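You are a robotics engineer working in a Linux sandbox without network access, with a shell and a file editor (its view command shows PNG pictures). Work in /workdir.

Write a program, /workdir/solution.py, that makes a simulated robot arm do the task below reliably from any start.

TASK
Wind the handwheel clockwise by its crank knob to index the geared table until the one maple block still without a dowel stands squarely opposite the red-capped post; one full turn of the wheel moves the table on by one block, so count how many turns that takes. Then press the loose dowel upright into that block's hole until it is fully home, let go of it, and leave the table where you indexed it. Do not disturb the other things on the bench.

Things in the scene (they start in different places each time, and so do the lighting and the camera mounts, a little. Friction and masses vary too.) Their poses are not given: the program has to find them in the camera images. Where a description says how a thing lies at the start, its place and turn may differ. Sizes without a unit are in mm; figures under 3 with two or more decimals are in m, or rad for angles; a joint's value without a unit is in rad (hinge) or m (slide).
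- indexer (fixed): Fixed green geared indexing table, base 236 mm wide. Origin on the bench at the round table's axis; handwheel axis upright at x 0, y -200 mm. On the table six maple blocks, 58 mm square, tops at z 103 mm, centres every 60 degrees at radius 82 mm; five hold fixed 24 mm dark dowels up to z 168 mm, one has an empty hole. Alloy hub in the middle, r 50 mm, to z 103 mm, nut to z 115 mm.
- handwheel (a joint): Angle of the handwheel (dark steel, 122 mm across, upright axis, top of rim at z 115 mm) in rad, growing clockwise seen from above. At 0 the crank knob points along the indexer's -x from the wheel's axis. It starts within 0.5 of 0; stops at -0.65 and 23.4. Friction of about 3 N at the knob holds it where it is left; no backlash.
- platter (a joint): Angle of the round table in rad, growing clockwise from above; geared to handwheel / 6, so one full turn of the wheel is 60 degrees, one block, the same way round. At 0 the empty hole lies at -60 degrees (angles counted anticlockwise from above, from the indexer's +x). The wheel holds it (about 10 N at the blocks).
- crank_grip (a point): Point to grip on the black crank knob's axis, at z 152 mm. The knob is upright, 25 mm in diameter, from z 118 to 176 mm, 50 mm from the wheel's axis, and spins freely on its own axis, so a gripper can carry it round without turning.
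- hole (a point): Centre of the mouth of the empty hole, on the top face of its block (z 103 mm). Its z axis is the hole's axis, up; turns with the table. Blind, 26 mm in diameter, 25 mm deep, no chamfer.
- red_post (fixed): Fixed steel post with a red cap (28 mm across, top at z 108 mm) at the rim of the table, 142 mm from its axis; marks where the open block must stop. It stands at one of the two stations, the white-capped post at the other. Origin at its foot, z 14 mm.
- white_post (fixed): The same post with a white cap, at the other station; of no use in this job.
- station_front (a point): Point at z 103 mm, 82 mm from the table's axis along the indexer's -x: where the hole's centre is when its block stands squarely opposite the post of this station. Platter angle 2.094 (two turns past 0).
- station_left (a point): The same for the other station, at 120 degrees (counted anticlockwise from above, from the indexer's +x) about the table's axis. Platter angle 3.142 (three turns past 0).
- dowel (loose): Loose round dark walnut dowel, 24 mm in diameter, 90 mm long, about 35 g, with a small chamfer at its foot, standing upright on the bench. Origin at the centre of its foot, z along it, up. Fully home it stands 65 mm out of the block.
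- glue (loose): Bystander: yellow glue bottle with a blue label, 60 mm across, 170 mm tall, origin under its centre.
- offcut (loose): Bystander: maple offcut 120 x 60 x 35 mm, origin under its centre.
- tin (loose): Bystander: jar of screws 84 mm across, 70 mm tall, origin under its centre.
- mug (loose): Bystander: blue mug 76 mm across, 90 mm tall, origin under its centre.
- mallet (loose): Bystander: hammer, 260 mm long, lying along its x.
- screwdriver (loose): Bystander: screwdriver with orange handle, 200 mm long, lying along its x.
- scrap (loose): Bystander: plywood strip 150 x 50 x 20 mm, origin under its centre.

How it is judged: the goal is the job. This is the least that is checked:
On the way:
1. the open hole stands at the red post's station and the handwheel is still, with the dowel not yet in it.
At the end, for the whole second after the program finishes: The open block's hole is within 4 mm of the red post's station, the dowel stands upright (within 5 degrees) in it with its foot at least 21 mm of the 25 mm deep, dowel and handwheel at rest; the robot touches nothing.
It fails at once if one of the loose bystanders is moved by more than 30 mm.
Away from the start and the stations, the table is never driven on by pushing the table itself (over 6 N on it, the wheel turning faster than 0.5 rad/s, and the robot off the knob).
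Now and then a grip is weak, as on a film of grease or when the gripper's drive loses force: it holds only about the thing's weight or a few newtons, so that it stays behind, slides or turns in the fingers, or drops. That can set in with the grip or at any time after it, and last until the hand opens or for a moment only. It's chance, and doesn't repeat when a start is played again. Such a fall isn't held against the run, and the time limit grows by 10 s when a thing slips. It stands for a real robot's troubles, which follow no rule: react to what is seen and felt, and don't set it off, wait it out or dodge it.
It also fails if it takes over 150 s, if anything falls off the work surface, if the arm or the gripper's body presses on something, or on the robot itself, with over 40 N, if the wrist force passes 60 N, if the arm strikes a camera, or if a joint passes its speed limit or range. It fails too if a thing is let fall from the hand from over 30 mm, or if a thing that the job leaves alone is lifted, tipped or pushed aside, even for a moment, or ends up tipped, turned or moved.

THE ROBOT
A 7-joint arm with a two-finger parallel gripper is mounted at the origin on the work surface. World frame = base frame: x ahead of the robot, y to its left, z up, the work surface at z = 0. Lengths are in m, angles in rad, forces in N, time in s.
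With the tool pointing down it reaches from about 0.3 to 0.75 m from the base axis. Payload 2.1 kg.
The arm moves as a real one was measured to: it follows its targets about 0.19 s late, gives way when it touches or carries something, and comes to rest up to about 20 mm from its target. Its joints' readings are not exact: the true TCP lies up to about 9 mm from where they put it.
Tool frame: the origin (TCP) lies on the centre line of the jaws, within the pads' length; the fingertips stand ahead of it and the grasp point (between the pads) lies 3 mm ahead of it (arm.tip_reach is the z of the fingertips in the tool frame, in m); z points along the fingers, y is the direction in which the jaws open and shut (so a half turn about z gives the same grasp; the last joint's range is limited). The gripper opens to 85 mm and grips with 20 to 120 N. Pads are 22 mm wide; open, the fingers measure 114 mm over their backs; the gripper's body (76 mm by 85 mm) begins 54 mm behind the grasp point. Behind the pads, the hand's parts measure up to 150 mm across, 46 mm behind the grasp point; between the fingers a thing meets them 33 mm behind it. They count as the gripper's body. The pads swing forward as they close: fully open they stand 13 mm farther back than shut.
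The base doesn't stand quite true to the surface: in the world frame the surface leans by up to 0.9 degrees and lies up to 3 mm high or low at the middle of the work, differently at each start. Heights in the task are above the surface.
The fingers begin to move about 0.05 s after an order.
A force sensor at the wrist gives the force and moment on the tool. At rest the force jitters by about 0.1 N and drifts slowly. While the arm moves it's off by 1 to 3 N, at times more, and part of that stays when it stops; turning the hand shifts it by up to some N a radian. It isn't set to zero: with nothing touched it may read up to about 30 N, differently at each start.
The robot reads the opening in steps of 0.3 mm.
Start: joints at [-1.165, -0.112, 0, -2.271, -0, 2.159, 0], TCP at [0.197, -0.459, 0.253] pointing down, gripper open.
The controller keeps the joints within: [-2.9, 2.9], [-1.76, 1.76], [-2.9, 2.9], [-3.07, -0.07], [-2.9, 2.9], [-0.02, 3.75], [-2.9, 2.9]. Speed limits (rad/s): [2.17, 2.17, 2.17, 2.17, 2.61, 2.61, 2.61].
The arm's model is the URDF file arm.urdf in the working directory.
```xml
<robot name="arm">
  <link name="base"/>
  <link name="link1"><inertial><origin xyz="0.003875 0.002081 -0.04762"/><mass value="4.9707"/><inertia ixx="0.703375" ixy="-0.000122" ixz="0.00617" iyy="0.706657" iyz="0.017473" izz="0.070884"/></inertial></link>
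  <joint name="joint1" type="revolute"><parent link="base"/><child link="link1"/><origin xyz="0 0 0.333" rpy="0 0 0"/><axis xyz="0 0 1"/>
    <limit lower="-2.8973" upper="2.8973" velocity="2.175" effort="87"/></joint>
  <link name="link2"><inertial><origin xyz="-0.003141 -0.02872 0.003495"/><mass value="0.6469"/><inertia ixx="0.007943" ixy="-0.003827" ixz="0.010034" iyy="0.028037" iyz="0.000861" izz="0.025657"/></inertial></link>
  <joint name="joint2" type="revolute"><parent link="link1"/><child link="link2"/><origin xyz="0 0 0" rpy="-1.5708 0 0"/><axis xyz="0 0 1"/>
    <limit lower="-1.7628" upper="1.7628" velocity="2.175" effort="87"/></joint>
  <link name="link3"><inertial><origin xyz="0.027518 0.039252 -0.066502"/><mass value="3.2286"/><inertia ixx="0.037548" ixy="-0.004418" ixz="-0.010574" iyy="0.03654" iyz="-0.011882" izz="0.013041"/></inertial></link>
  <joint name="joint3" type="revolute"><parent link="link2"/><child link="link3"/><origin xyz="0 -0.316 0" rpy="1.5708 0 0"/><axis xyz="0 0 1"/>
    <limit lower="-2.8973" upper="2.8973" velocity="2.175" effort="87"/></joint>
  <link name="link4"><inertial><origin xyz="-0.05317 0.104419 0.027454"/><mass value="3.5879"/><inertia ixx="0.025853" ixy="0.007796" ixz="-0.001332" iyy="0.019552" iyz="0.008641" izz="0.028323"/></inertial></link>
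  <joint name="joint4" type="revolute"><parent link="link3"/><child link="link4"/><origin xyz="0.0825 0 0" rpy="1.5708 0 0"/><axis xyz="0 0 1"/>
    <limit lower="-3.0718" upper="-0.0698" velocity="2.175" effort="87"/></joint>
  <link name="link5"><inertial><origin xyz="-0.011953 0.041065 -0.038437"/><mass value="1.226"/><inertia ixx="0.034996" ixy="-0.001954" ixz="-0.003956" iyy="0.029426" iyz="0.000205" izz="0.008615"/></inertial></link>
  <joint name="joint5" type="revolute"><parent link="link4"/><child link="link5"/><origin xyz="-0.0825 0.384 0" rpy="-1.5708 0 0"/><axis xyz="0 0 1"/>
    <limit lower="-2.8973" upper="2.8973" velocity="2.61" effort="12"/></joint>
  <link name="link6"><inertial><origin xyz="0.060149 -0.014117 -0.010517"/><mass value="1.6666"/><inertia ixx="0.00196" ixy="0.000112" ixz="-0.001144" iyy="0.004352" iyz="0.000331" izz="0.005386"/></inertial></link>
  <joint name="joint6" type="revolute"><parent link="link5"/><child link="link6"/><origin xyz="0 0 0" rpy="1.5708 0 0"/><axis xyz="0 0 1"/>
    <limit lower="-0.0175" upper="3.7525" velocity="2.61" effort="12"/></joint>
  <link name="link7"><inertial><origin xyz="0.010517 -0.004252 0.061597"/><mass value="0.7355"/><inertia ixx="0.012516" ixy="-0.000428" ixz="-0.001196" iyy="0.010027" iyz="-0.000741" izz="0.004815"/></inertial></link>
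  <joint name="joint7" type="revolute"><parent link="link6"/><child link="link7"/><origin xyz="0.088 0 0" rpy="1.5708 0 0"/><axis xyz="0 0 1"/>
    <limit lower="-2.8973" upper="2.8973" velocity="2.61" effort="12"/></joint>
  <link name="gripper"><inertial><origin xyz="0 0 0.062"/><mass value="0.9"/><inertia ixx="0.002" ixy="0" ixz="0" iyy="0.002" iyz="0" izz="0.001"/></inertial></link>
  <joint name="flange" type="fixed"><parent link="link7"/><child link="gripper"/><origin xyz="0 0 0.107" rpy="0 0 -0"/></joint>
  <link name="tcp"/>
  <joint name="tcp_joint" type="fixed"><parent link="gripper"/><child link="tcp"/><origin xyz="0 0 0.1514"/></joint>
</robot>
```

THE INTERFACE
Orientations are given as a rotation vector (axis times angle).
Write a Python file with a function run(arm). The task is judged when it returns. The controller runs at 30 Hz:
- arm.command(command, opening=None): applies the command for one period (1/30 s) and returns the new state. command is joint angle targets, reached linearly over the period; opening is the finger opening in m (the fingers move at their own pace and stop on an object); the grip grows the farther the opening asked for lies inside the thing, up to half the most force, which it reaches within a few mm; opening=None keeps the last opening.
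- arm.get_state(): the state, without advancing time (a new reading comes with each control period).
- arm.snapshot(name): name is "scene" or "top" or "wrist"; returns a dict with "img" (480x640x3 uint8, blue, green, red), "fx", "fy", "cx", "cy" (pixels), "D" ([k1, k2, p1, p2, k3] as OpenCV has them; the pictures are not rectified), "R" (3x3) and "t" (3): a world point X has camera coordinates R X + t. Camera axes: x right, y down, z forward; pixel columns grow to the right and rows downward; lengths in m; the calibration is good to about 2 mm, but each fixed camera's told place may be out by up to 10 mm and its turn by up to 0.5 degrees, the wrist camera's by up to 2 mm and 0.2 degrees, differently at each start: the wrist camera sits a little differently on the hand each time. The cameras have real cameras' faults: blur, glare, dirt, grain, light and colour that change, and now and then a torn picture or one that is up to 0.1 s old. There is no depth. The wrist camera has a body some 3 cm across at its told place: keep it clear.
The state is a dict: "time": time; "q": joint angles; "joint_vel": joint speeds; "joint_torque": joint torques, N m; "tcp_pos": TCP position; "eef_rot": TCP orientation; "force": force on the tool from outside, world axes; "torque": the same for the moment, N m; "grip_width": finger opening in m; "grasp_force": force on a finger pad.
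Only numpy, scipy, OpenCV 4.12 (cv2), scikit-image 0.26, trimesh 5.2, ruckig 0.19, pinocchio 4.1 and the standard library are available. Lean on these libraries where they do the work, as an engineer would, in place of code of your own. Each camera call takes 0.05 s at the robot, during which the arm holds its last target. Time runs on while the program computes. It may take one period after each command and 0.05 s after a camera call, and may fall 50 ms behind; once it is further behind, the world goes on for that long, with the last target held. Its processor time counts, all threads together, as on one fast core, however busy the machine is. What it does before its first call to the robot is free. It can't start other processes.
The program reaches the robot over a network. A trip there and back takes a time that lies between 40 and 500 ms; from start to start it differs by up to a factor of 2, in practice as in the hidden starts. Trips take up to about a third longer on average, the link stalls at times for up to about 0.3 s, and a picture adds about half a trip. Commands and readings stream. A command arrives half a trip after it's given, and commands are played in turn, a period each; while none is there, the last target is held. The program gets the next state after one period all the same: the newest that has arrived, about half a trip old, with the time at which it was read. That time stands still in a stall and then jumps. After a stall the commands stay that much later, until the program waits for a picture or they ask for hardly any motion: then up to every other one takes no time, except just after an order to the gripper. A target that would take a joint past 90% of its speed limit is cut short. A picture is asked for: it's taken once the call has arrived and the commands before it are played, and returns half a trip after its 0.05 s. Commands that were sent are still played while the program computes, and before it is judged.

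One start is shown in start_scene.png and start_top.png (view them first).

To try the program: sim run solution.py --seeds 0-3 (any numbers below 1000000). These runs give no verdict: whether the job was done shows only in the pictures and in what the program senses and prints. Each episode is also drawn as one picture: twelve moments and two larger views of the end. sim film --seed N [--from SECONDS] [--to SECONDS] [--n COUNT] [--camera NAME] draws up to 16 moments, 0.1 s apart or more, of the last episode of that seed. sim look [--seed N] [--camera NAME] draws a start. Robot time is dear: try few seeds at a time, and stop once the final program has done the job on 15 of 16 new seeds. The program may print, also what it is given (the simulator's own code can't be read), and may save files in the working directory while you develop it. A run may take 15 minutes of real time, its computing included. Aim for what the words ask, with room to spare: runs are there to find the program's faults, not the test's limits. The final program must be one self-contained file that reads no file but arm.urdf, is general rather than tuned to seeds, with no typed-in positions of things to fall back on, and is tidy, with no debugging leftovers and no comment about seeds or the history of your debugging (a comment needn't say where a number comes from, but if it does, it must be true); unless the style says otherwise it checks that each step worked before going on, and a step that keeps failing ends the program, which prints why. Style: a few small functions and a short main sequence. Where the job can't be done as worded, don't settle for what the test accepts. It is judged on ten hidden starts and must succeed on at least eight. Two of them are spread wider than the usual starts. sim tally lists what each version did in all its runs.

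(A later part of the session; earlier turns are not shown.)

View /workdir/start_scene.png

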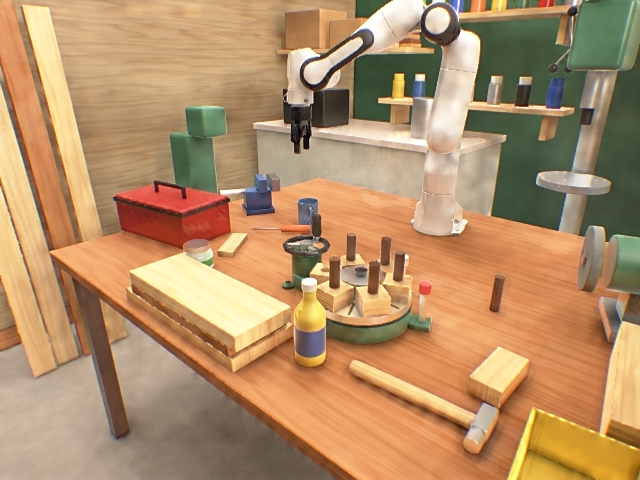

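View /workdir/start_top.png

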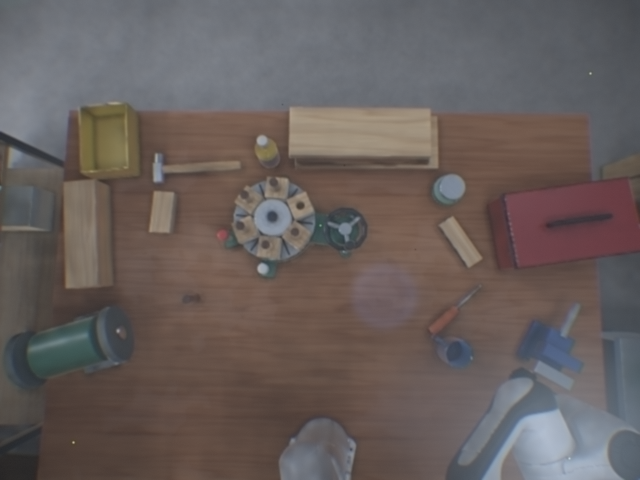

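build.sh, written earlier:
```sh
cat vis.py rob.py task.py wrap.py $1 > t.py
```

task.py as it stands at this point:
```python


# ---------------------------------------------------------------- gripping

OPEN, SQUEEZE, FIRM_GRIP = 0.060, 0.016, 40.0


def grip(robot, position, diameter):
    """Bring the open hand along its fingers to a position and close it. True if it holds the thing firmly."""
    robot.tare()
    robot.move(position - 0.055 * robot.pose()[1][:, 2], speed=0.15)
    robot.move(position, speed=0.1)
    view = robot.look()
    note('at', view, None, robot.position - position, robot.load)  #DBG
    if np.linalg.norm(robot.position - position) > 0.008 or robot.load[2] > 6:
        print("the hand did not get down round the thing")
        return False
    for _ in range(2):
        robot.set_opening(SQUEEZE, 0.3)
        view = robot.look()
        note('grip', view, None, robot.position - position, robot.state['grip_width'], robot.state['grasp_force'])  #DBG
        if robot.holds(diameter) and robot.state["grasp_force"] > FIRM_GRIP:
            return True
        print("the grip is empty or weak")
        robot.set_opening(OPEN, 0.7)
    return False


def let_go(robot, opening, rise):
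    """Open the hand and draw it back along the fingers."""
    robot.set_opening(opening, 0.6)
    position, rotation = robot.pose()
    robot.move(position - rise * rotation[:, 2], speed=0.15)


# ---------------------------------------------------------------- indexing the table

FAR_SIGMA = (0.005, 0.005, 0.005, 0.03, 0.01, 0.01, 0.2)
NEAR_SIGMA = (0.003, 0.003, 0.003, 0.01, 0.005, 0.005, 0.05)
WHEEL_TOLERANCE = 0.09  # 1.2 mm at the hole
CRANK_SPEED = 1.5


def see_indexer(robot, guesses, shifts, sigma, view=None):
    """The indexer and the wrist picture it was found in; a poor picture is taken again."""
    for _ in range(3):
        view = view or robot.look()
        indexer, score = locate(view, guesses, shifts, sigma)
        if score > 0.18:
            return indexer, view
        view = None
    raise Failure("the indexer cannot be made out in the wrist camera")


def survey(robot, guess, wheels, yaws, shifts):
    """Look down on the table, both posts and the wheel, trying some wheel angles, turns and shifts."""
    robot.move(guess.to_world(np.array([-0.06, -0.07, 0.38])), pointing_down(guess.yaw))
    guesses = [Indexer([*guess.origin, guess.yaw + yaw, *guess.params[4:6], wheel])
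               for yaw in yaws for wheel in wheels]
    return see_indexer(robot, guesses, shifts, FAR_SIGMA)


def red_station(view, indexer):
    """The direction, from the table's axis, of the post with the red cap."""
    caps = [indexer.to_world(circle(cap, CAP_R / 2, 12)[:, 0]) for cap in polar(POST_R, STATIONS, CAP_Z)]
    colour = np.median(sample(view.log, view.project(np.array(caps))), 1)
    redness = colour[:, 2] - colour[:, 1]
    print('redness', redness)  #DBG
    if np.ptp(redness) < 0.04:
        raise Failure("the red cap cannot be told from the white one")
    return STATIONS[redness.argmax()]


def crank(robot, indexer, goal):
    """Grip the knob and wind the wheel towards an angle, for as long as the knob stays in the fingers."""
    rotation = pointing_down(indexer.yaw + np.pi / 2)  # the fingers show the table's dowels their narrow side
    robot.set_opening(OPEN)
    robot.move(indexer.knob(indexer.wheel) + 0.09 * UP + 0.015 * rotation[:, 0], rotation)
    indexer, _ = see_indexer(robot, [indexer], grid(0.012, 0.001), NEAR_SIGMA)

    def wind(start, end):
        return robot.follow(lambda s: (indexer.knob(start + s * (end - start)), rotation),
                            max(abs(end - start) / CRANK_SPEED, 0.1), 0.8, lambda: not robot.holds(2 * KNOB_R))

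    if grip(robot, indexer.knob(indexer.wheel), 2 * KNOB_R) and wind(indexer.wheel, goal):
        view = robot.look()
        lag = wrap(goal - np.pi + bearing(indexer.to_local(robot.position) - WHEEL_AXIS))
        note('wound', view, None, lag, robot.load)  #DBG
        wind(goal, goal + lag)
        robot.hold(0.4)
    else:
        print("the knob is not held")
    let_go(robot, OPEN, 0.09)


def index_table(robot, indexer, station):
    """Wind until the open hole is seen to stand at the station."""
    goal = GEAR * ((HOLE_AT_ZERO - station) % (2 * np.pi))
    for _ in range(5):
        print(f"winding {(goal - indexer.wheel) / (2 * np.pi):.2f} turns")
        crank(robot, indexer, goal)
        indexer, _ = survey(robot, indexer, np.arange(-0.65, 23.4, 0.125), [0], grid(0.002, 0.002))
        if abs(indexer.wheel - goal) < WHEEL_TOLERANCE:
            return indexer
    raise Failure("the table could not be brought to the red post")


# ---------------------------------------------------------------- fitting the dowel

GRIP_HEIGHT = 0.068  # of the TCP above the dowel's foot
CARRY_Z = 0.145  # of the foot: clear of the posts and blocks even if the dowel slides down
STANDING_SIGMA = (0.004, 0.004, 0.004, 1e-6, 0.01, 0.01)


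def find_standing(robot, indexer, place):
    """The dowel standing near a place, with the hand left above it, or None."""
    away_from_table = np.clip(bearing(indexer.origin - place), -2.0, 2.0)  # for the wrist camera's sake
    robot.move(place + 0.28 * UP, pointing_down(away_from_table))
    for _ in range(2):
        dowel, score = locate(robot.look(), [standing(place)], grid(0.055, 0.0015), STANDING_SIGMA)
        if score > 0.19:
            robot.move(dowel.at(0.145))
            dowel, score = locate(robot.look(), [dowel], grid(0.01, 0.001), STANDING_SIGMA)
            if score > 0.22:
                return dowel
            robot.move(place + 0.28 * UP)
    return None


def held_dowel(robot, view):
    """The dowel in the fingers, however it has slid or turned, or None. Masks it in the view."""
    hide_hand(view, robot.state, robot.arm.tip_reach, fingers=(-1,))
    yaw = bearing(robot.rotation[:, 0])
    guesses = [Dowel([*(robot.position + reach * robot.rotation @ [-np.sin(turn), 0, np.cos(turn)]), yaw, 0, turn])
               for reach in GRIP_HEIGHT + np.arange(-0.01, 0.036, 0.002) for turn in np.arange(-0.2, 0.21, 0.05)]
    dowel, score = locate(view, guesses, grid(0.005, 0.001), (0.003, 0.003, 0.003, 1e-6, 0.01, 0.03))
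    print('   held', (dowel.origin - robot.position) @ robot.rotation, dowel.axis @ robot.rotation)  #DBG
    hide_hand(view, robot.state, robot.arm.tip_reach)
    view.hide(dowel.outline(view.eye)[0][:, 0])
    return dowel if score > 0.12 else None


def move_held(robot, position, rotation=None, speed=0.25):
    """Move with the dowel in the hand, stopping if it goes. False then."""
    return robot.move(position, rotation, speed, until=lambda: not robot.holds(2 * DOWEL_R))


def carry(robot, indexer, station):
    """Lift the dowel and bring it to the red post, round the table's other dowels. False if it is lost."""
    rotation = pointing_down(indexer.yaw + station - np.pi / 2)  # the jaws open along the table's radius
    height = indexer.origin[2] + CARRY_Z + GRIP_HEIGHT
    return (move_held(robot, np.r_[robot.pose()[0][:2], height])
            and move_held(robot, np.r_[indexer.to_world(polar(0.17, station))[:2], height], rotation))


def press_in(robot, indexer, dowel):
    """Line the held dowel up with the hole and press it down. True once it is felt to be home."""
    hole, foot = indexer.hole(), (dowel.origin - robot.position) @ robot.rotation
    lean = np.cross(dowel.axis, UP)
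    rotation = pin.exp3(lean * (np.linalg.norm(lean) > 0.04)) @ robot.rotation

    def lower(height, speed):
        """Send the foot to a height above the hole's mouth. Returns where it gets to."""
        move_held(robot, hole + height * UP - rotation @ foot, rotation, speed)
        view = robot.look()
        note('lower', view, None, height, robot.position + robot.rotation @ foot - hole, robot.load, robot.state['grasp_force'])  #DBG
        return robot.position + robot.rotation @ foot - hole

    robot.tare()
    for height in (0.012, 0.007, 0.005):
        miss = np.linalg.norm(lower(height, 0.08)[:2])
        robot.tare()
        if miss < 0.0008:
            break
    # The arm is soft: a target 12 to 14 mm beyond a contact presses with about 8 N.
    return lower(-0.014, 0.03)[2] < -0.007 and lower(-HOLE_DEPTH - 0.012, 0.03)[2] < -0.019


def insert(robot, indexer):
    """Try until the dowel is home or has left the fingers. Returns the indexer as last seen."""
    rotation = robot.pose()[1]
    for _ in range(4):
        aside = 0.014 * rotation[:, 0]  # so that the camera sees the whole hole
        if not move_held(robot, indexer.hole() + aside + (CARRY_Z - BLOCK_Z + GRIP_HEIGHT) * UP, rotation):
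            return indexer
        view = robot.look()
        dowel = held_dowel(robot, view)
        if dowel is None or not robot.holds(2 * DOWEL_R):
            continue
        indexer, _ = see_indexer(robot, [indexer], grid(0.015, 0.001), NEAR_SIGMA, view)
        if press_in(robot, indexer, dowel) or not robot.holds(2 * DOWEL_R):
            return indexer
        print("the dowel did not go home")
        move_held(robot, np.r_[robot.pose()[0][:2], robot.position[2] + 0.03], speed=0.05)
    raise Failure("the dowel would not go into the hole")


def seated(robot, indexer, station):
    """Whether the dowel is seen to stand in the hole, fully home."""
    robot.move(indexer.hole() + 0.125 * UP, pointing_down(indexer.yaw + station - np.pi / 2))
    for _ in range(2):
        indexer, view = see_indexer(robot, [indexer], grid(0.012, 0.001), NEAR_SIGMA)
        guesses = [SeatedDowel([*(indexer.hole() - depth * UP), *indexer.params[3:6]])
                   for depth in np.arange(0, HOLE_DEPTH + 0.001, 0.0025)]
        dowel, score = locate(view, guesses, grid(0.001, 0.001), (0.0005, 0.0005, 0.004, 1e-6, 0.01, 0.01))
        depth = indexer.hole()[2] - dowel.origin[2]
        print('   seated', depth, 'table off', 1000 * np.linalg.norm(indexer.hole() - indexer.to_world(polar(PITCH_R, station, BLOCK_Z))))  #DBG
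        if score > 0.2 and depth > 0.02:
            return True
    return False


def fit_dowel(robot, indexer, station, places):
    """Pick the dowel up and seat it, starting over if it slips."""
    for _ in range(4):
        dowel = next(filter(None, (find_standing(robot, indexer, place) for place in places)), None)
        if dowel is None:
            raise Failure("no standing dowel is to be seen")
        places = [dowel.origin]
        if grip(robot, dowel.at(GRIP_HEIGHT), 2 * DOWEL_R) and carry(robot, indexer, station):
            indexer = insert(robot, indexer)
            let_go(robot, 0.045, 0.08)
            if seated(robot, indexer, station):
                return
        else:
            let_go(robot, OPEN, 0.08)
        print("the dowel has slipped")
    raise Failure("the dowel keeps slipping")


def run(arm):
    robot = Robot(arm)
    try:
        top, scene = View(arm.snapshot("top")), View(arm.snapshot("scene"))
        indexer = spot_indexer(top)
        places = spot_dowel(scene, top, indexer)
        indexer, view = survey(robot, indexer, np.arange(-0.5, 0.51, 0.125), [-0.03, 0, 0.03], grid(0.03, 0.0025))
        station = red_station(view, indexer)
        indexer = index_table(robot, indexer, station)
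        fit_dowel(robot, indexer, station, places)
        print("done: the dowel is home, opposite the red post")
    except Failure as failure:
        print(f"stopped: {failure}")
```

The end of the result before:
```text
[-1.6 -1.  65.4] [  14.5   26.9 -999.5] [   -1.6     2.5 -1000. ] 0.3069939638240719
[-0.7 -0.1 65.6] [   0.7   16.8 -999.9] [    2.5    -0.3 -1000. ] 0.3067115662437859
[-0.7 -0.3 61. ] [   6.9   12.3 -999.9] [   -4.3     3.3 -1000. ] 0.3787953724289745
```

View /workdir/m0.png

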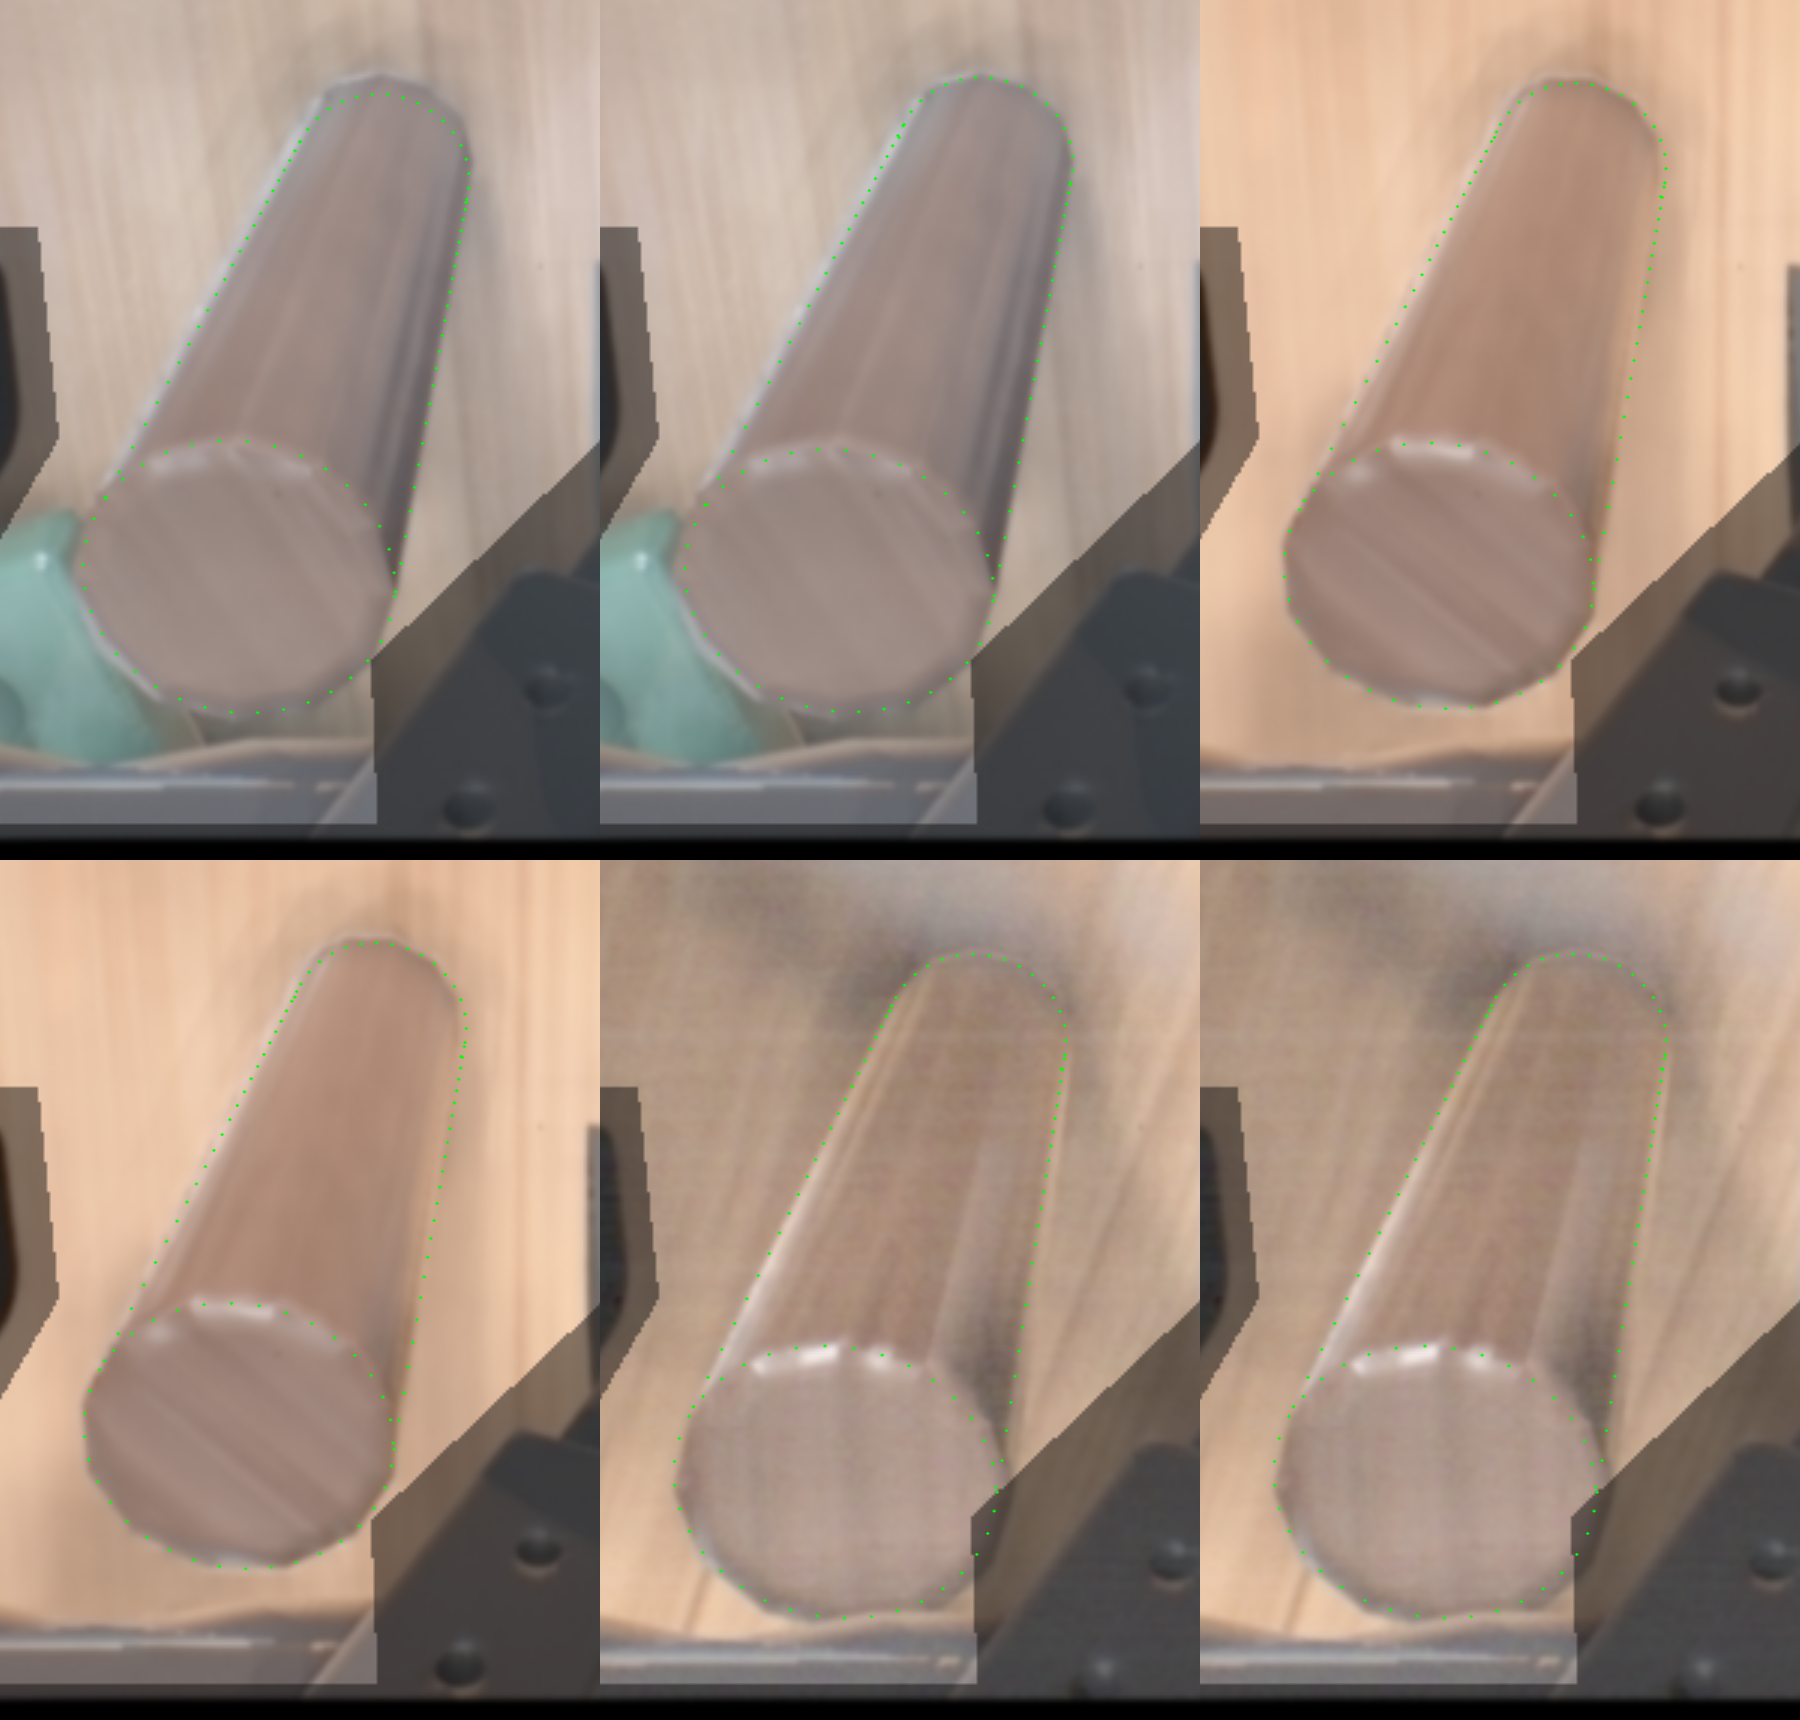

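```bash
cd /workdir; python - <<'E'
s=open('task.py').read()
a=s.index('def grip('); b=s.index('def let_go')
s=s[:a]+'''def reach_round(robot, position):
    """Bring the open hand along its fingers to a position. Returns the picture there, or None if blocked."""
    robot.tare()
    robot.move(position - 0.055 * robot.pose()[1][:, 2], speed=0.15)
    robot.move(position, speed=0.1)
    view = robot.look()
    note('at', view, None, robot.position - position, robot.load)  #DBG
    return view if np.linalg.norm(robot.position - position) < 0.008 and robot.load[2] < 6 else None


def close_on(robot, diameter):
    """Close the hand, a second time if need be. True if it holds a thing of that diameter firmly."""
    for _ in range(2):
        robot.set_opening(SQUEEZE, 0.3)
        view = robot.look()
        note('grip', view, None, robot.state['grip_width'], robot.state['grasp_force'])  #DBG
        if robot.holds(diameter) and robot.state["grasp_force"] > FIRM_GRIP:
            return True
        print("the grip is empty or weak")
        robot.set_opening(OPEN, 0.7)
    return False


'''+s[b:]
s=s.replace("if grip(robot, indexer.knob(indexer.wheel), 2 * KNOB_R) and wind(indexer.wheel, goal):","if reach_round(robot, indexer.knob(indexer.wheel)) and close_on(robot, 2 * KNOB_R) and wind(indexer.wheel, goal):")
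a=s.index('GRIP_HEIGHT = 0.068'); b=s.index('def run(')
s=s[:a]+'''GRIP_HEIGHT = 0.071  # of the TCP above the dowel's foot
CARRY_Z = 0.145  # of the foot: clear of the posts and blocks even if the dowel slides down
STANDING_SIGMA = (0.004, 0.004, 0.004, 1e-6, 0.01, 0.01)
HELD_SIGMA = (0.002, 0.002, 0.0002, 1e-6, 1e-6, 1e-6)
SEATED_SIGMA = (0.0005, 0.0005, 0.004, 1e-6, 0.01, 0.01)


def find_standing(robot, indexer, place):
    """The dowel standing near a place, with the hand left above it, or None."""
    facing_table = np.clip(bearing(indexer.origin - place), -2.0, 2.0)  # keeps the wrist camera clear of it
    for _ in range(2):
        robot.move(place + 0.28 * UP, indexer.R @ pointing_down(facing_table - indexer.yaw))
        dowel, score = locate(robot.look(), [standing(place)], grid(0.055, 0.0015), STANDING_SIGMA)
        if score > 0.19:
            robot.move(dowel.at(0.145))
            dowel, score = locate(robot.look(), [dowel], grid(0.01, 0.001), STANDING_SIGMA)
            if score > 0.2:
                return dowel
    return None


def pick_up(robot, dowel):
    """Grip the standing dowel near its top. Returns how far its foot is ahead of the TCP, or None."""
    view = reach_round(robot, dowel.at(GRIP_HEIGHT))
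    if view is None:
        return None
    closer, score = locate(view, [dowel], grid(0.004, 0.001), STANDING_SIGMA)
    if not close_on(robot, 2 * DOWEL_R):
        return None
    return robot.position[2] - (closer if score > 0.2 else dowel).origin[2]


def move_held(robot, position, rotation=None, speed=0.25):
    """Move with the dowel in the hand, stopping if it goes. False then."""
    return robot.move(position, rotation, speed, until=lambda: not robot.holds(2 * DOWEL_R))


def over_station(indexer, station):
    """The hand's orientation at the hole: square to the table, the jaws opening along its radius."""
    return indexer.R @ pointing_down(station - np.pi / 2)


def carry(robot, indexer, station):
    """Lift the dowel and bring it to the red post, round the table's other dowels. False if it is lost."""
    outside = indexer.to_world(polar(0.17, station, CARRY_Z + GRIP_HEIGHT))
    return (move_held(robot, np.r_[robot.pose()[0][:2], outside[2]])
            and move_held(robot, outside, over_station(indexer, station)))


def see_foot(robot, view, reach):
    """The held dowel's foot in the tool frame, about `reach` ahead unless it has slid, or None."""
    def ahead(distance):
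        return HeldDowel([*(robot.position + distance * robot.rotation[:, 2]), 0, 0, 0])

    dowel, score = locate(view, [ahead(reach)], grid(0.005, 0.0005), HELD_SIGMA)
    if score < 0.25:
        across = np.outer(np.arange(-0.005, 0.0051, 0.0005), robot.rotation[:, 1])
        dowel, score = locate(view, [ahead(d) for d in np.arange(0.058, 0.11, 0.001)], across, HELD_SIGMA)
    view.hide(Dowel(dowel.params).outline(view.eye)[0][:, 0])
    print('   held', reach, (dowel.origin - robot.position) @ robot.rotation)  #DBG
    return (dowel.origin - robot.position) @ robot.rotation if score > 0.2 else None


def press_in(robot, hole, foot):
    """Line the held dowel's foot up with the hole and press. Returns the depth at which it stops."""
    rotation = robot.rotation

    def lower(height, speed):
        """Send the foot to a height above the hole's mouth. Returns where it gets to."""
        move_held(robot, hole + height * UP - rotation @ foot, rotation, speed)
        view = robot.look()
        note('lower', view, None, height, robot.position + robot.rotation @ foot - hole, robot.load, robot.state['grasp_force'])  #DBG
        return robot.position + robot.rotation @ foot - hole

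    robot.tare()
    for height in (0.013, 0.009, 0.006):
        miss = lower(height, 0.08)
        if robot.load[2] > 1.5:
            return -miss[2]
        robot.tare()
        if np.linalg.norm(miss[:2]) < 0.0008:
            break
    # The arm is soft: a target 12 to 14 mm beyond a contact presses with about 8 N.
    depth = -lower(-0.014, 0.03)[2]
    return -lower(-HOLE_DEPTH - 0.012, 0.03)[2] if depth > 0.007 else depth


def insert(robot, indexer, reach):
    """Try until the dowel is down in the hole or has left the fingers. Returns the indexer as last seen."""
    rotation = robot.pose()[1]
    for _ in range(5):
        aside = 0.017 * rotation[:, 0]  # so that the camera sees the whole hole
        move_held(robot, indexer.hole() + aside + (CARRY_Z - BLOCK_Z + GRIP_HEIGHT) * UP, rotation)
        view = robot.look()
        if not robot.holds(2 * DOWEL_R):
            return indexer
        foot = see_foot(robot, view, reach)
        if foot is None:
            continue
        indexer, _ = see_indexer(robot, [indexer], grid(0.015, 0.001), NEAR_SIGMA, view)
        depth = press_in(robot, indexer.hole(), foot)
        if depth > 0.015 or not robot.holds(2 * DOWEL_R):
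            return indexer
        print("the dowel has caught on the rim")
        reach = max(foot[2] - depth, 0.058)  # touching the rim tells where its foot really is
        move_held(robot, np.r_[robot.pose()[0][:2], robot.position[2] + 0.025], speed=0.05)
    raise Failure("the dowel would not go into the hole")


def seated(robot, indexer, station):
    """Whether the dowel is seen to stand in the hole, fully home, with the table still at the station."""
    robot.move(indexer.hole() + 0.125 * UP, over_station(indexer, station))
    for _ in range(2):
        indexer, view = see_indexer(robot, [indexer], grid(0.012, 0.001), NEAR_SIGMA)
        guesses = [SeatedDowel([*(indexer.hole() - depth * UP), *indexer.params[3:6]])
                   for depth in np.arange(0, HOLE_DEPTH + 0.001, 0.0025)]
        dowel, score = locate(view, guesses, grid(0.001, 0.001), SEATED_SIGMA)
        depth = indexer.hole()[2] - dowel.origin[2]
        off_station = np.linalg.norm(indexer.hole() - indexer.to_world(polar(PITCH_R, station, BLOCK_Z)))
        if score > 0.22 and depth > 0.02:
            print(f"the dowel is {1000 * depth:.0f} mm deep, its hole {1000 * off_station:.1f} mm from the station")
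            if off_station > 0.003:
                raise Failure("the table has moved off the station")
            return True
    return False


def fit_dowel(robot, indexer, station, places):
    """Pick the dowel up and seat it, starting over if it slips."""
    for _ in range(4):
        robot.set_opening(OPEN)
        dowel = next(filter(None, (find_standing(robot, indexer, place) for place in places)), None)
        if dowel is None:
            raise Failure("no standing dowel is to be seen")
        places = [dowel.origin]
        reach = pick_up(robot, dowel)
        if reach and carry(robot, indexer, station):
            indexer = insert(robot, indexer, reach)
            let_go(robot, 0.045, 0.08)
            if seated(robot, indexer, station):
                return
        else:
            let_go(robot, OPEN, 0.08)
        print("the dowel has slipped")
    raise Failure("the dowel keeps slipping")


'''+s[b:]
open('task.py','w').write(s)
E
sh build.sh; sim run t.py --seeds 6-7 > o2.txt;  sim run t.py --seeds 11-16 >> o2.txt; cat > f.sh <<'E'
grep -vE "locate|cands|redness|wound| at #|drawn" $1 | cut -c1-170
E
cat o2.txt | cut -c1-150
```

```text
seed 6: ran (62.38 s, 3.04 s of it while the program computed)
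  peaks (forces smoothed over 0.04 s; joint_speed as a share of its limit): {'wrist_N': 11.4, 'joint_speed': 0.5}
  printed:
    dowel cands [[0.46, 0.44, 0.73, 1.12], [0.37, -0.6, 0.72, 1.01], [0.4, 0.58, 0.52, 0.84]]
    5.8 locate #2 [ 0.581   0.091   0.0076 -0.1313 -0.0065 -0.0042  0.4747] 0.3909
    redness [0.7416 0.0004]
    winding 1.92 turns
    9.6 locate #3 [ 0.5797  0.0939  0.0076 -0.128  -0.0124 -0.0024  0.4727] 0.3919
    12.9 at #4  [ 0.0009  0.0008 -0.0011] [-0.1095  0.0492  0.4027]
    14.4 grip #5  0.0238 62.4807
    24.4 wound #6  0.107 [-3.0253 -2.6169  0.7366]
    30.5 locate #7 [ 0.5805  0.0912  0.0071 -0.131  -0.004   0.0007 12.5606] 0.4133
    34.2 locate #8 [ 0.476   0.4385 -0.0052  0.      0.001  -0.0096] 0.3226
    36.8 locate #9 [ 0.4739  0.4445  0.0125  0.      0.008  -0.0039] 0.2919
    39.7 at #10  [ 0.0002  0.0009 -0.0028] [-0.2261  0.0541  0.1385]
    39.7 locate #10 [ 0.4734  0.4456  0.0119  0.      0.0153 -0.0032] 0.3086
    41.2 grip #11  0.0226 58.616
    48.3 locate #12 [ 0.5015  0.119   0.1524 -0.     -0.     -0.    ] 0.5368
       held 0.06926581073373565 [0.0002 0.0011 0.0693]
    48.3 locate #12 [ 0.5816  0.0969  0.0081 -0.1242  0.0005  0.001  12.6273] 0.3188
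    50.8 lower #13  0.013 [0.0007 0.0005 0.0125] [ 0.1693  0.1927 -0.0218] 58.6856
    52.4 lower #14  0.009 [0.0003 0.0004 0.0096] [0.006  0.0599 0.048 ] 58.6851
    54.9 lower #15  -0.014 [-0.0001  0.0003 -0.014 ] [-0.1895 -0.1574 -0.0067] 58.686
    57.3 lower #16  -0.037 [-0.0001  0.0002 -0.0236] [-4.1966 -0.997  10.996 ] 59.6379
    60.6 locate #17 [ 0.5822  0.0983  0.0064 -0.1168  0.0074  0.0003 12.6196] 0.3259
    60.6 locate #17 [ 0.5009  0.1078  0.0881 -0.1168  0.0082 -0.0039] 0.4165
    the dowel is 21 mm deep, its hole 0.7 mm from the station
    done: the dowel is home, opposite the red post
    d/r_92954.pkl
seed 7: ran (59.8 s, 2.73 s of it while the program computed)
  peaks (forces smoothed over 0.04 s; joint_speed as a share of its limit): {'wrist_N': 12.81, 'joint_speed': 0.49}
  printed:
    dowel cands [[0.59, 0.26, 0.9, 1.37], [0.77, 0.1, 0.45, 0.84], [0.36, -0.58, 0.57, 0.83]]
    5.2 locate #2 [ 0.5754  0.0318  0.0055 -0.2399  0.0085 -0.0185  0.392 ] 0.4746
    redness [ 0.7096 -0.0353]
    winding 1.94 turns
    8.8 locate #3 [ 0.5746  0.0349  0.0059 -0.2384 -0.0006 -0.0129  0.3828] 0.4234
    11.9 at #4  [ 0.0009  0.0004 -0.0004] [ 0.2592 -0.1351 -0.1096]
    13.4 grip #5  0.0238 62.6931
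    23.3 wound #6  0.1209 [-4.3687 -2.3176  1.2039]
    29.2 locate #7 [ 0.5741  0.031   0.0057 -0.2418  0.0027 -0.0109 12.5874] 0.4699
    33.7 locate #8 [ 0.5987  0.246   0.0083  0.     -0.0023 -0.027 ] 0.3772
    36.0 locate #9 [ 0.5967  0.2453  0.0075 -0.     -0.0192 -0.0213] 0.3921
    38.8 at #10  [-0.0002  0.0007 -0.0029] [0.0566 0.0606 0.0357]
    38.8 locate #10 [ 0.5958  0.2456  0.0076 -0.     -0.0236 -0.0152] 0.3397
    40.2 grip #11  0.0226 58.6228
    46.4 locate #12 [0.4989 0.0649 0.1511 0.     0.     0.    ] 0.699
       held 0.06844208623984646 [-0.0022  0.0023  0.0684]
    46.4 locate #12 [ 0.5762  0.037   0.0063 -0.2397  0.0012 -0.0064 12.5909] 0.3774
    48.5 lower #13  0.013 [0.0008 0.0005 0.0128] [0.0618 0.0692 0.199 ] 58.6894
    50.1 lower #14  0.009 [0.0001 0.0003 0.0098] [ 0.2129 -0.0721  0.0523] 58.6893
    52.5 lower #15  -0.014 [ 0.0001 -0.0001 -0.0144] [-0.116  -0.0992  0.0553] 58.6888
    54.9 lower #16  -0.037 [ 0.0005 -0.     -0.0272] [-3.1465 -0.2387  8.1316] 59.4479
    58.1 locate #17 [ 0.5764  0.0384  0.0051 -0.2281  0.0115 -0.0041 12.6397] 0.3926
    58.1 locate #17 [ 0.4957  0.0555  0.085  -0.2281  0.0111 -0.0118] 0.4377
    the dowel is 23 mm deep, its hole 1.0 mm from the station
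    done: the dowel is home, opposite the red post
    d/r_19539.pkl
seed 6 drawn, picture: /workdir/pics/film_43_6.png
seed 7 drawn, picture: /workdir/pics/film_43_7.png
2 run
seed 11: ran (60.88 s, 2.96 s of it while the program computed)
  peaks (forces smoothed over 0.04 s; joint_speed as a share of its limit): {'wrist_N': 15.21, 'joint_speed': 0.5}
  printed:
    dowel cands [[0.35, 0.29, 0.77, 1.12], [0.27, -0.41, 0.74, 0.92], [0.11, 0.56, 0.8, 0.89]]
    5.9 locate #2 [ 0.5403  0.1161 -0.0004 -0.2842 -0.0043 -0.0206 -0.2037] 0.4783
    redness [ 0.7087 -0.0059]
    winding 2.03 turns
    10.2 locate #3 [ 0.5379  0.1193 -0.0006 -0.2851 -0.0087 -0.0193 -0.221 ] 0.4023
    13.4 at #4  [0.0007 0.0011 0.0011] [ 0.1098  0.0922 -0.2483]
    14.9 grip #5  0.0238 61.5268
    25.4 wound #6  0.1211 [-10.4926  -1.9767   7.563 ]
    31.4 locate #7 [ 0.5401  0.1155 -0.0001 -0.2857 -0.0076 -0.0203 12.5561] 0.4736
    34.4 locate #8 [0.3363 0.2827 0.0029 0.     0.018  0.0244] 0.3567
    36.8 locate #9 [ 0.3364  0.2818 -0.0031 -0.      0.0212  0.0169] 0.285
    39.8 at #10  [-0.0001  0.0025  0.001 ] [-0.0576 -0.0404  0.068 ]
    39.8 locate #10 [ 0.339   0.2789 -0.0068 -0.      0.0206 -0.0067] 0.2762
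    41.4 grip #11  0.0226 58.6469
    46.9 locate #12 [0.4665 0.1574 0.1372 0.     0.     0.    ] 0.5046
       held 0.07613730040563123 [0.0021 0.0016 0.0761]
    46.9 locate #12 [ 0.5392  0.1215 -0.0007 -0.2875 -0.0115 -0.0134 12.5348] 0.3969
    49.2 lower #13  0.013 [0.     0.0013 0.0136] [ 0.1096 -0.016   0.1204] 58.658
    50.8 lower #14  0.009 [-0.0003  0.0005  0.0098] [ 0.0313  0.0804 -0.1634] 58.6585
    53.3 lower #15  -0.014 [-0.0001  0.0005 -0.0143] [-0.0411 -0.1562 -0.0133] 58.6594
    55.8 lower #16  -0.037 [ 0.0014  0.001  -0.0283] [-1.6893 -0.4373  6.1304] 59.2453
    59.1 locate #17 [ 0.5395  0.1221 -0.001  -0.2795 -0.0032 -0.0141 12.5886] 0.373
    59.1 locate #17 [ 0.4607  0.1455  0.0769 -0.2795  0.0069 -0.0189] 0.4436
    the dowel is 24 mm deep, its hole 0.3 mm from the station
    done: the dowel is home, opposite the red post
    d/r_38124.pkl
seed 12: ran (67.23 s, 3.25 s of it while the program computed)
  peaks (forces smoothed over 0.04 s; joint_speed as a share of its limit): {'wrist_N': 13.29, 'joint_speed': 0.48}
  printed:
    dowel cands [[0.4, 0.3, 0.79, 1.23], [0.46, -0.45, 0.56, 0.89], [0.22, 0.56, 0.56, 0.82]]
    6.0 locate #2 [ 0.5829 -0.0465  0.0068 -0.0305 -0.0208 -0.0177  0.0307] 0.4862
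    redness [ 0.7932 -0.0041]
    winding 2.00 turns
    10.0 locate #3 [ 0.5832 -0.0444  0.0055 -0.0334 -0.031  -0.0144 -0.0009] 0.3501
    13.4 at #4  [-0.0005  0.0007 -0.0022] [-0.0316  0.1683  0.0887]
    15.2 grip #5  0.0238 62.0238
    25.7 wound #6  0.1316 [-2.4488 -3.2679  0.5551]
    32.1 locate #7 [ 0.5833 -0.0475  0.006  -0.0332 -0.0285 -0.0192 12.5771] 0.4816
    36.3 locate #8 [ 0.3884  0.2922  0.0022 -0.      0.0011 -0.0244] 0.2835
    38.9 locate #9 [ 0.387   0.2938  0.0045 -0.     -0.0076 -0.0243] 0.3604
    42.0 at #10  [-0.0012  0.0011 -0.0007] [0.0601 0.2531 0.0434]
    42.0 locate #10 [ 0.3859  0.2935  0.0028 -0.     -0.0107 -0.0151] 0.434
    43.7 grip #11  0.0226 58.6495
    52.1 locate #12 [ 0.5029 -0.0268  0.1468  0.     -0.      0.    ] 0.5173
       held 0.07204542017299283 [0.0007 0.0022 0.0721]
    52.1 locate #12 [ 0.5862 -0.0416  0.0069 -0.0224 -0.0329 -0.0177 12.5997] 0.3863
    54.6 lower #13  0.013 [-0.0001  0.0009  0.0125] [0.1026 0.1743 0.0966] 58.6614
    56.5 lower #14  0.009 [0.0005 0.0004 0.0097] [-0.0283  0.0851 -0.0128] 58.6623
    59.2 lower #15  -0.014 [ 0.0001 -0.     -0.0141] [-0.1331 -0.1471 -0.2786] 58.6628
    61.8 lower #16  -0.037 [ 0.0005 -0.0003 -0.0237] [-4.0858  0.0161 10.8212] 59.7318
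    65.3 locate #17 [ 0.5869 -0.0397  0.0051 -0.0207 -0.0205 -0.0195 12.5853] 0.3461
    65.3 locate #17 [ 0.5021 -0.0365  0.0834 -0.0207 -0.0125 -0.0191] 0.4679
    the dowel is 23 mm deep, its hole 0.3 mm from the station
    done: the dowel is home, opposite the red post
    d/r_65138.pkl
seed 13: ran (68.91 s, 2.9 s of it while the program computed)
  peaks (forces smoothed over 0.04 s; joint_speed as a share of its limit): {'wrist_N': 13.4, 'joint_speed': 0.48}
  printed:
    dowel cands [[0.49, 0.38, 0.71, 1.12], [0.35, -0.6, 0.7, 0.94], [0.77, 0.14, 0.41, 0.8]]
    6.2 locate #2 [ 0.6289  0.0308  0.0043 -0.1851 -0.0056 -0.0015 -0.0621] 0.4707
    redness [0.     0.4888]
    winding 3.01 turns
    10.3 locate #3 [ 0.6277  0.0318  0.0033 -0.1807 -0.0134 -0.0007 -0.0419] 0.4005
    13.5 at #4  [ 0.0012  0.0001 -0.0014] [-0.1117 -0.2335  0.0712]
    15.2 grip #5  0.0238 62.6791
    30.0 wound #6  0.1362 [-3.0597 -2.8704  0.9298]
    36.2 locate #7 [ 0.6286  0.031   0.005  -0.1838 -0.0032 -0.001  18.7717] 0.4651
    40.3 locate #8 [ 0.5097  0.3772  0.0069 -0.      0.0125 -0.0059] 0.3775
    42.7 locate #9 [ 0.5085  0.378   0.0083 -0.      0.0119 -0.0088] 0.3288
    45.9 at #10  [-0.      0.0008 -0.0025] [ 0.1564 -0.1002  0.0179]
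    45.9 locate #10 [ 0.5076  0.378   0.0078 -0.      0.0132 -0.0066] 0.3802
    47.5 grip #11  0.0226 58.6394
    53.7 locate #12 [ 0.6161  0.109   0.1511  0.      0.     -0.    ] 0.5127
       held 0.06930331571911447 [-0.0007  0.0009  0.0693]
    53.7 locate #12 [ 0.631   0.0345  0.0036 -0.1762  0.0061 -0.0065 18.8072] 0.3349
    56.2 lower #13  0.013 [0.002  0.0006 0.0128] [ 0.0562 -0.0295  0.0208] 58.6606
    58.1 lower #14  0.009 [0.0005 0.0003 0.0091] [ 0.0319 -0.0275 -0.0506] 58.6581
    60.7 lower #15  -0.014 [-0.0002  0.0003 -0.0143] [-0.5075  0.0259  0.0954] 58.6669
    63.4 lower #16  -0.037 [-0.0003  0.0004 -0.0232] [-3.978 -0.363  9.749] 59.5719
    67.0 locate #17 [ 0.6314  0.0343  0.003  -0.1696  0.0078 -0.008  18.8482] 0.3499
    67.0 locate #17 [ 0.6032  0.1108  0.0829 -0.1696  0.0015 -0.0106] 0.4667
    the dowel is 23 mm deep, its hole 0.0 mm from the station
    done: the dowel is home, opposite the red post
    d/r_85330.pkl
seed 14: ran (63.77 s, 2.73 s of it while the program computed)
  peaks (forces smoothed over 0.04 s; joint_speed as a share of its limit): {'wrist_N': 11.93, 'joint_speed': 0.48}
  printed:
    dowel cands [[0.54, 0.27, 0.89, 1.35], [0.1, 0.49, 0.68, 0.9], [0.1, 0.55, 0.57, 0.81]]
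    4.8 locate #2 [ 0.5699 -0.1073  0.0045  0.0863 -0.0216 -0.0161  0.248 ] 0.457
    redness [0.7313 0.0004]
    winding 1.96 turns
    8.6 locate #3 [ 0.568  -0.103   0.0032  0.0904 -0.0224 -0.0147  0.2407] 0.384
    11.7 at #4  [-0.0007  0.0002 -0.0025] [ 0.1426 -0.2516  0.0334]
    13.0 grip #5  0.0238 62.0635
    23.2 wound #6  0.1503 [-0.9995 -3.5705  0.4812]
    29.2 locate #7 [ 0.5699 -0.108   0.0042  0.0862 -0.0261 -0.0169 12.5723] 0.4574
    34.3 locate #8 [ 0.5323  0.253   0.0016 -0.      0.0049 -0.0173] 0.337
    36.8 locate #9 [ 0.5315  0.2544  0.0037 -0.      0.0003 -0.02  ] 0.3157
    39.8 at #10  [-0.0003  0.0002 -0.0022] [ 0.1087 -0.2243  0.0994]
    39.8 locate #10 [ 0.5311  0.2547  0.0034 -0.     -0.0017 -0.0209] 0.2493
    41.2 grip #11  0.0226 58.5825
    50.1 locate #12 [ 0.4864 -0.0957  0.1478  0.     -0.     -0.    ] 0.5393
       held 0.06930818930437169 [-0.001   0.001   0.0693]
    50.1 locate #12 [ 0.5706 -0.1016  0.0052  0.0869 -0.029  -0.0134 12.5638] 0.3696
    52.4 lower #13  0.013 [-0.0007 -0.0005  0.0118] [0.0658 0.1819 0.0399] 58.7151
    53.9 lower #14  0.009 [ 0.0003 -0.0006  0.0091] [-0.1369 -0.1535  0.0889] 58.7166
    56.3 lower #15  -0.014 [ 0.0001 -0.0004 -0.0142] [0.0828 0.0852 0.045 ] 58.7167
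    58.8 lower #16  -0.037 [ 0.0005 -0.0006 -0.0244] [-3.4551  0.6645 10.4679] 59.7867
    62.0 locate #17 [ 0.5706 -0.0998  0.003   0.0952 -0.021  -0.0121 12.5709] 0.3517
    62.0 locate #17 [ 0.4872 -0.1068  0.0826  0.0952 -0.0089 -0.0175] 0.4309
    the dowel is 22 mm deep, its hole 0.1 mm from the station
    done: the dowel is home, opposite the red post
    d/r_42768.pkl
seed 15: ran (65.64 s, 2.83 s of it while the program computed)
  peaks (forces smoothed over 0.04 s; joint_speed as a share of its limit): {'wrist_N': 12.53, 'joint_speed': 0.48}
  printed:
    dowel cands [[0.45, 0.35, 0.78, 1.24], [0.39, -0.54, 0.72, 0.82], [0.74, 0.04, 0.48, 0.81]]
    6.1 locate #2 [ 0.5934  0.003   0.0035 -0.2836  0.0016 -0.0059  0.4425] 0.453
    redness [ 0.63   -0.0036]
    winding 1.93 turns
    10.0 locate #3 [ 0.5967  0.0072  0.0023 -0.2815 -0.0029 -0.009   0.4547] 0.358
    13.5 at #4  [ 0.      0.0001 -0.0015] [ 0.1807 -0.2002 -0.0056]
    15.2 grip #5  0.0238 62.4327
    25.4 wound #6  0.1345 [-4.9485 -2.104   1.1957]
    31.8 locate #7 [ 0.5943  0.0023  0.0027 -0.2825  0.0016 -0.0161 12.6243] 0.4701
    35.7 locate #8 [ 0.4274  0.3361 -0.0003  0.      0.0103  0.0016] 0.4482
    38.3 locate #9 [ 0.4273  0.3391  0.0046 -0.      0.0132 -0.0067] 0.5063
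    41.3 at #10  [-0.0006 -0.     -0.0017] [ 0.0484  0.1177 -0.1232]
    41.3 locate #10 [ 0.4273  0.3408  0.0069 -0.      0.0088 -0.0147] 0.5179
    42.9 grip #11  0.0226 58.6384
    50.9 locate #12 [ 0.5218  0.0393  0.1486  0.     -0.     -0.    ] 0.6731
       held 0.06754017320292235 [-0.0025  0.0036  0.0675]
    50.9 locate #12 [ 0.5982  0.0101  0.0029 -0.2851  0.0076 -0.0077 12.6113] 0.3577
    53.3 lower #13  0.013 [0.0007 0.0005 0.0124] [0.2738 0.068  0.2339] 58.7067
    55.0 lower #14  0.009 [0.0004 0.0003 0.0097] [-0.1652 -0.1164  0.2031] 58.7069
    57.6 lower #15  -0.014 [ 0.0001  0.     -0.0143] [ 0.05    0.1732 -0.2022] 58.707
    60.4 lower #16  -0.037 [ 0.0002 -0.0001 -0.0239] [-3.7975 -0.2019 10.5197] 59.7074
    63.9 locate #17 [ 0.5989  0.0113  0.0015 -0.2708  0.0177 -0.0098 12.6688] 0.3657
    63.9 locate #17 [ 0.5197  0.0335  0.0815 -0.2708  0.0249 -0.013 ] 0.5045
    the dowel is 22 mm deep, its hole 1.4 mm from the station
    done: the dowel is home, opposite the red post
    d/r_49630.pkl
seed 16: ran (62.46 s, 2.53 s of it while the program computed)
  peaks (forces smoothed over 0.04 s; joint_speed as a share of its limit): {'wrist_N': 15.54, 'joint_speed': 0.49}
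  printed:
    dowel cands [[0.58, 0.35, 0.83, 1.28], [0.78, 0.08, 0.56, 0.95], [0.38, -0.57, 0.73, 0.9]]
    5.2 locate #2 [ 0.621   0.0405  0.0074 -0.1458 -0.0139 -0.016   0.1933] 0.4832
    redness [0.0002 0.5646]
    winding 2.97 turns
    8.8 locate #3 [ 0.6207  0.0451  0.0062 -0.1429 -0.0198 -0.013   0.231 ] 0.3682
    12.0 at #4  [ 0.0013  0.0005 -0.0016] [-0.0171  0.226   0.0436]
    13.3 grip #5  0.0238 62.8065
    27.7 wound #6  0.1378 [-4.2889 -3.1814  1.5179]
    33.6 locate #7 [ 0.621   0.0408  0.0075 -0.1448 -0.0104 -0.0161 18.7808] 0.4839
    37.1 locate #8 [ 0.5625  0.3343  0.0091 -0.     -0.0064 -0.0175] 0.3673
    39.3 locate #9 [ 0.5607  0.3352  0.0086 -0.     -0.0124 -0.0123] 0.4132
    42.2 at #10  [ 0.0002  0.0004 -0.0029] [-0.0561 -0.0547 -0.1685]
    42.2 locate #10 [ 0.5598  0.3355  0.0073 -0.     -0.0104 -0.0128] 0.4097
    43.6 grip #11  0.0226 58.569
    48.8 locate #12 [ 0.6052  0.1179  0.1526  0.      0.     -0.    ] 0.4983
       held 0.06954722685037644 [-0.0008  0.0021  0.0696]
    48.8 locate #12 [ 0.6228  0.0454  0.0062 -0.1409 -0.0017 -0.0162 18.7866] 0.3779
    51.1 lower #13  0.013 [0.0021 0.0009 0.0132] [ 0.4281  0.236  -0.1001] 58.6516
    52.7 lower #14  0.009 [0.0001 0.0005 0.0093] [-0.1381  0.1324  0.1243] 58.6467
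    55.1 lower #15  -0.014 [-0.0007  0.0006 -0.0143] [-0.2381 -0.3777 -0.0721] 58.7694
    57.4 lower #16  -0.037 [-0.0007  0.0007 -0.0224] [-4.0089 -0.6897 10.3704] 59.5933
    60.7 locate #17 [ 0.6233  0.0454  0.0058 -0.1315 -0.0002 -0.0177 18.8309] 0.389
    60.7 locate #17 [ 0.5909  0.1219  0.0858 -0.1315 -0.005  -0.0214] 0.4835
    the dowel is 22 mm deep, its hole 0.3 mm from the station
    done: the dowel is home, opposite the red post
    d/r_82134.pkl
seed 11 drawn, picture: /workdir/pics/film_49_11.png
seed 12 drawn, picture: /workdir/pics/film_49_12.png
seed 13 drawn, picture: /workdir/pics/film_49_13.png
seed 14 drawn, picture: /workdir/pics/film_49_14.png
seed 15 drawn, picture: /workdir/pics/film_49_15.png
seed 16 drawn, picture: /workdir/pics/film_49_16.png
6 run
```

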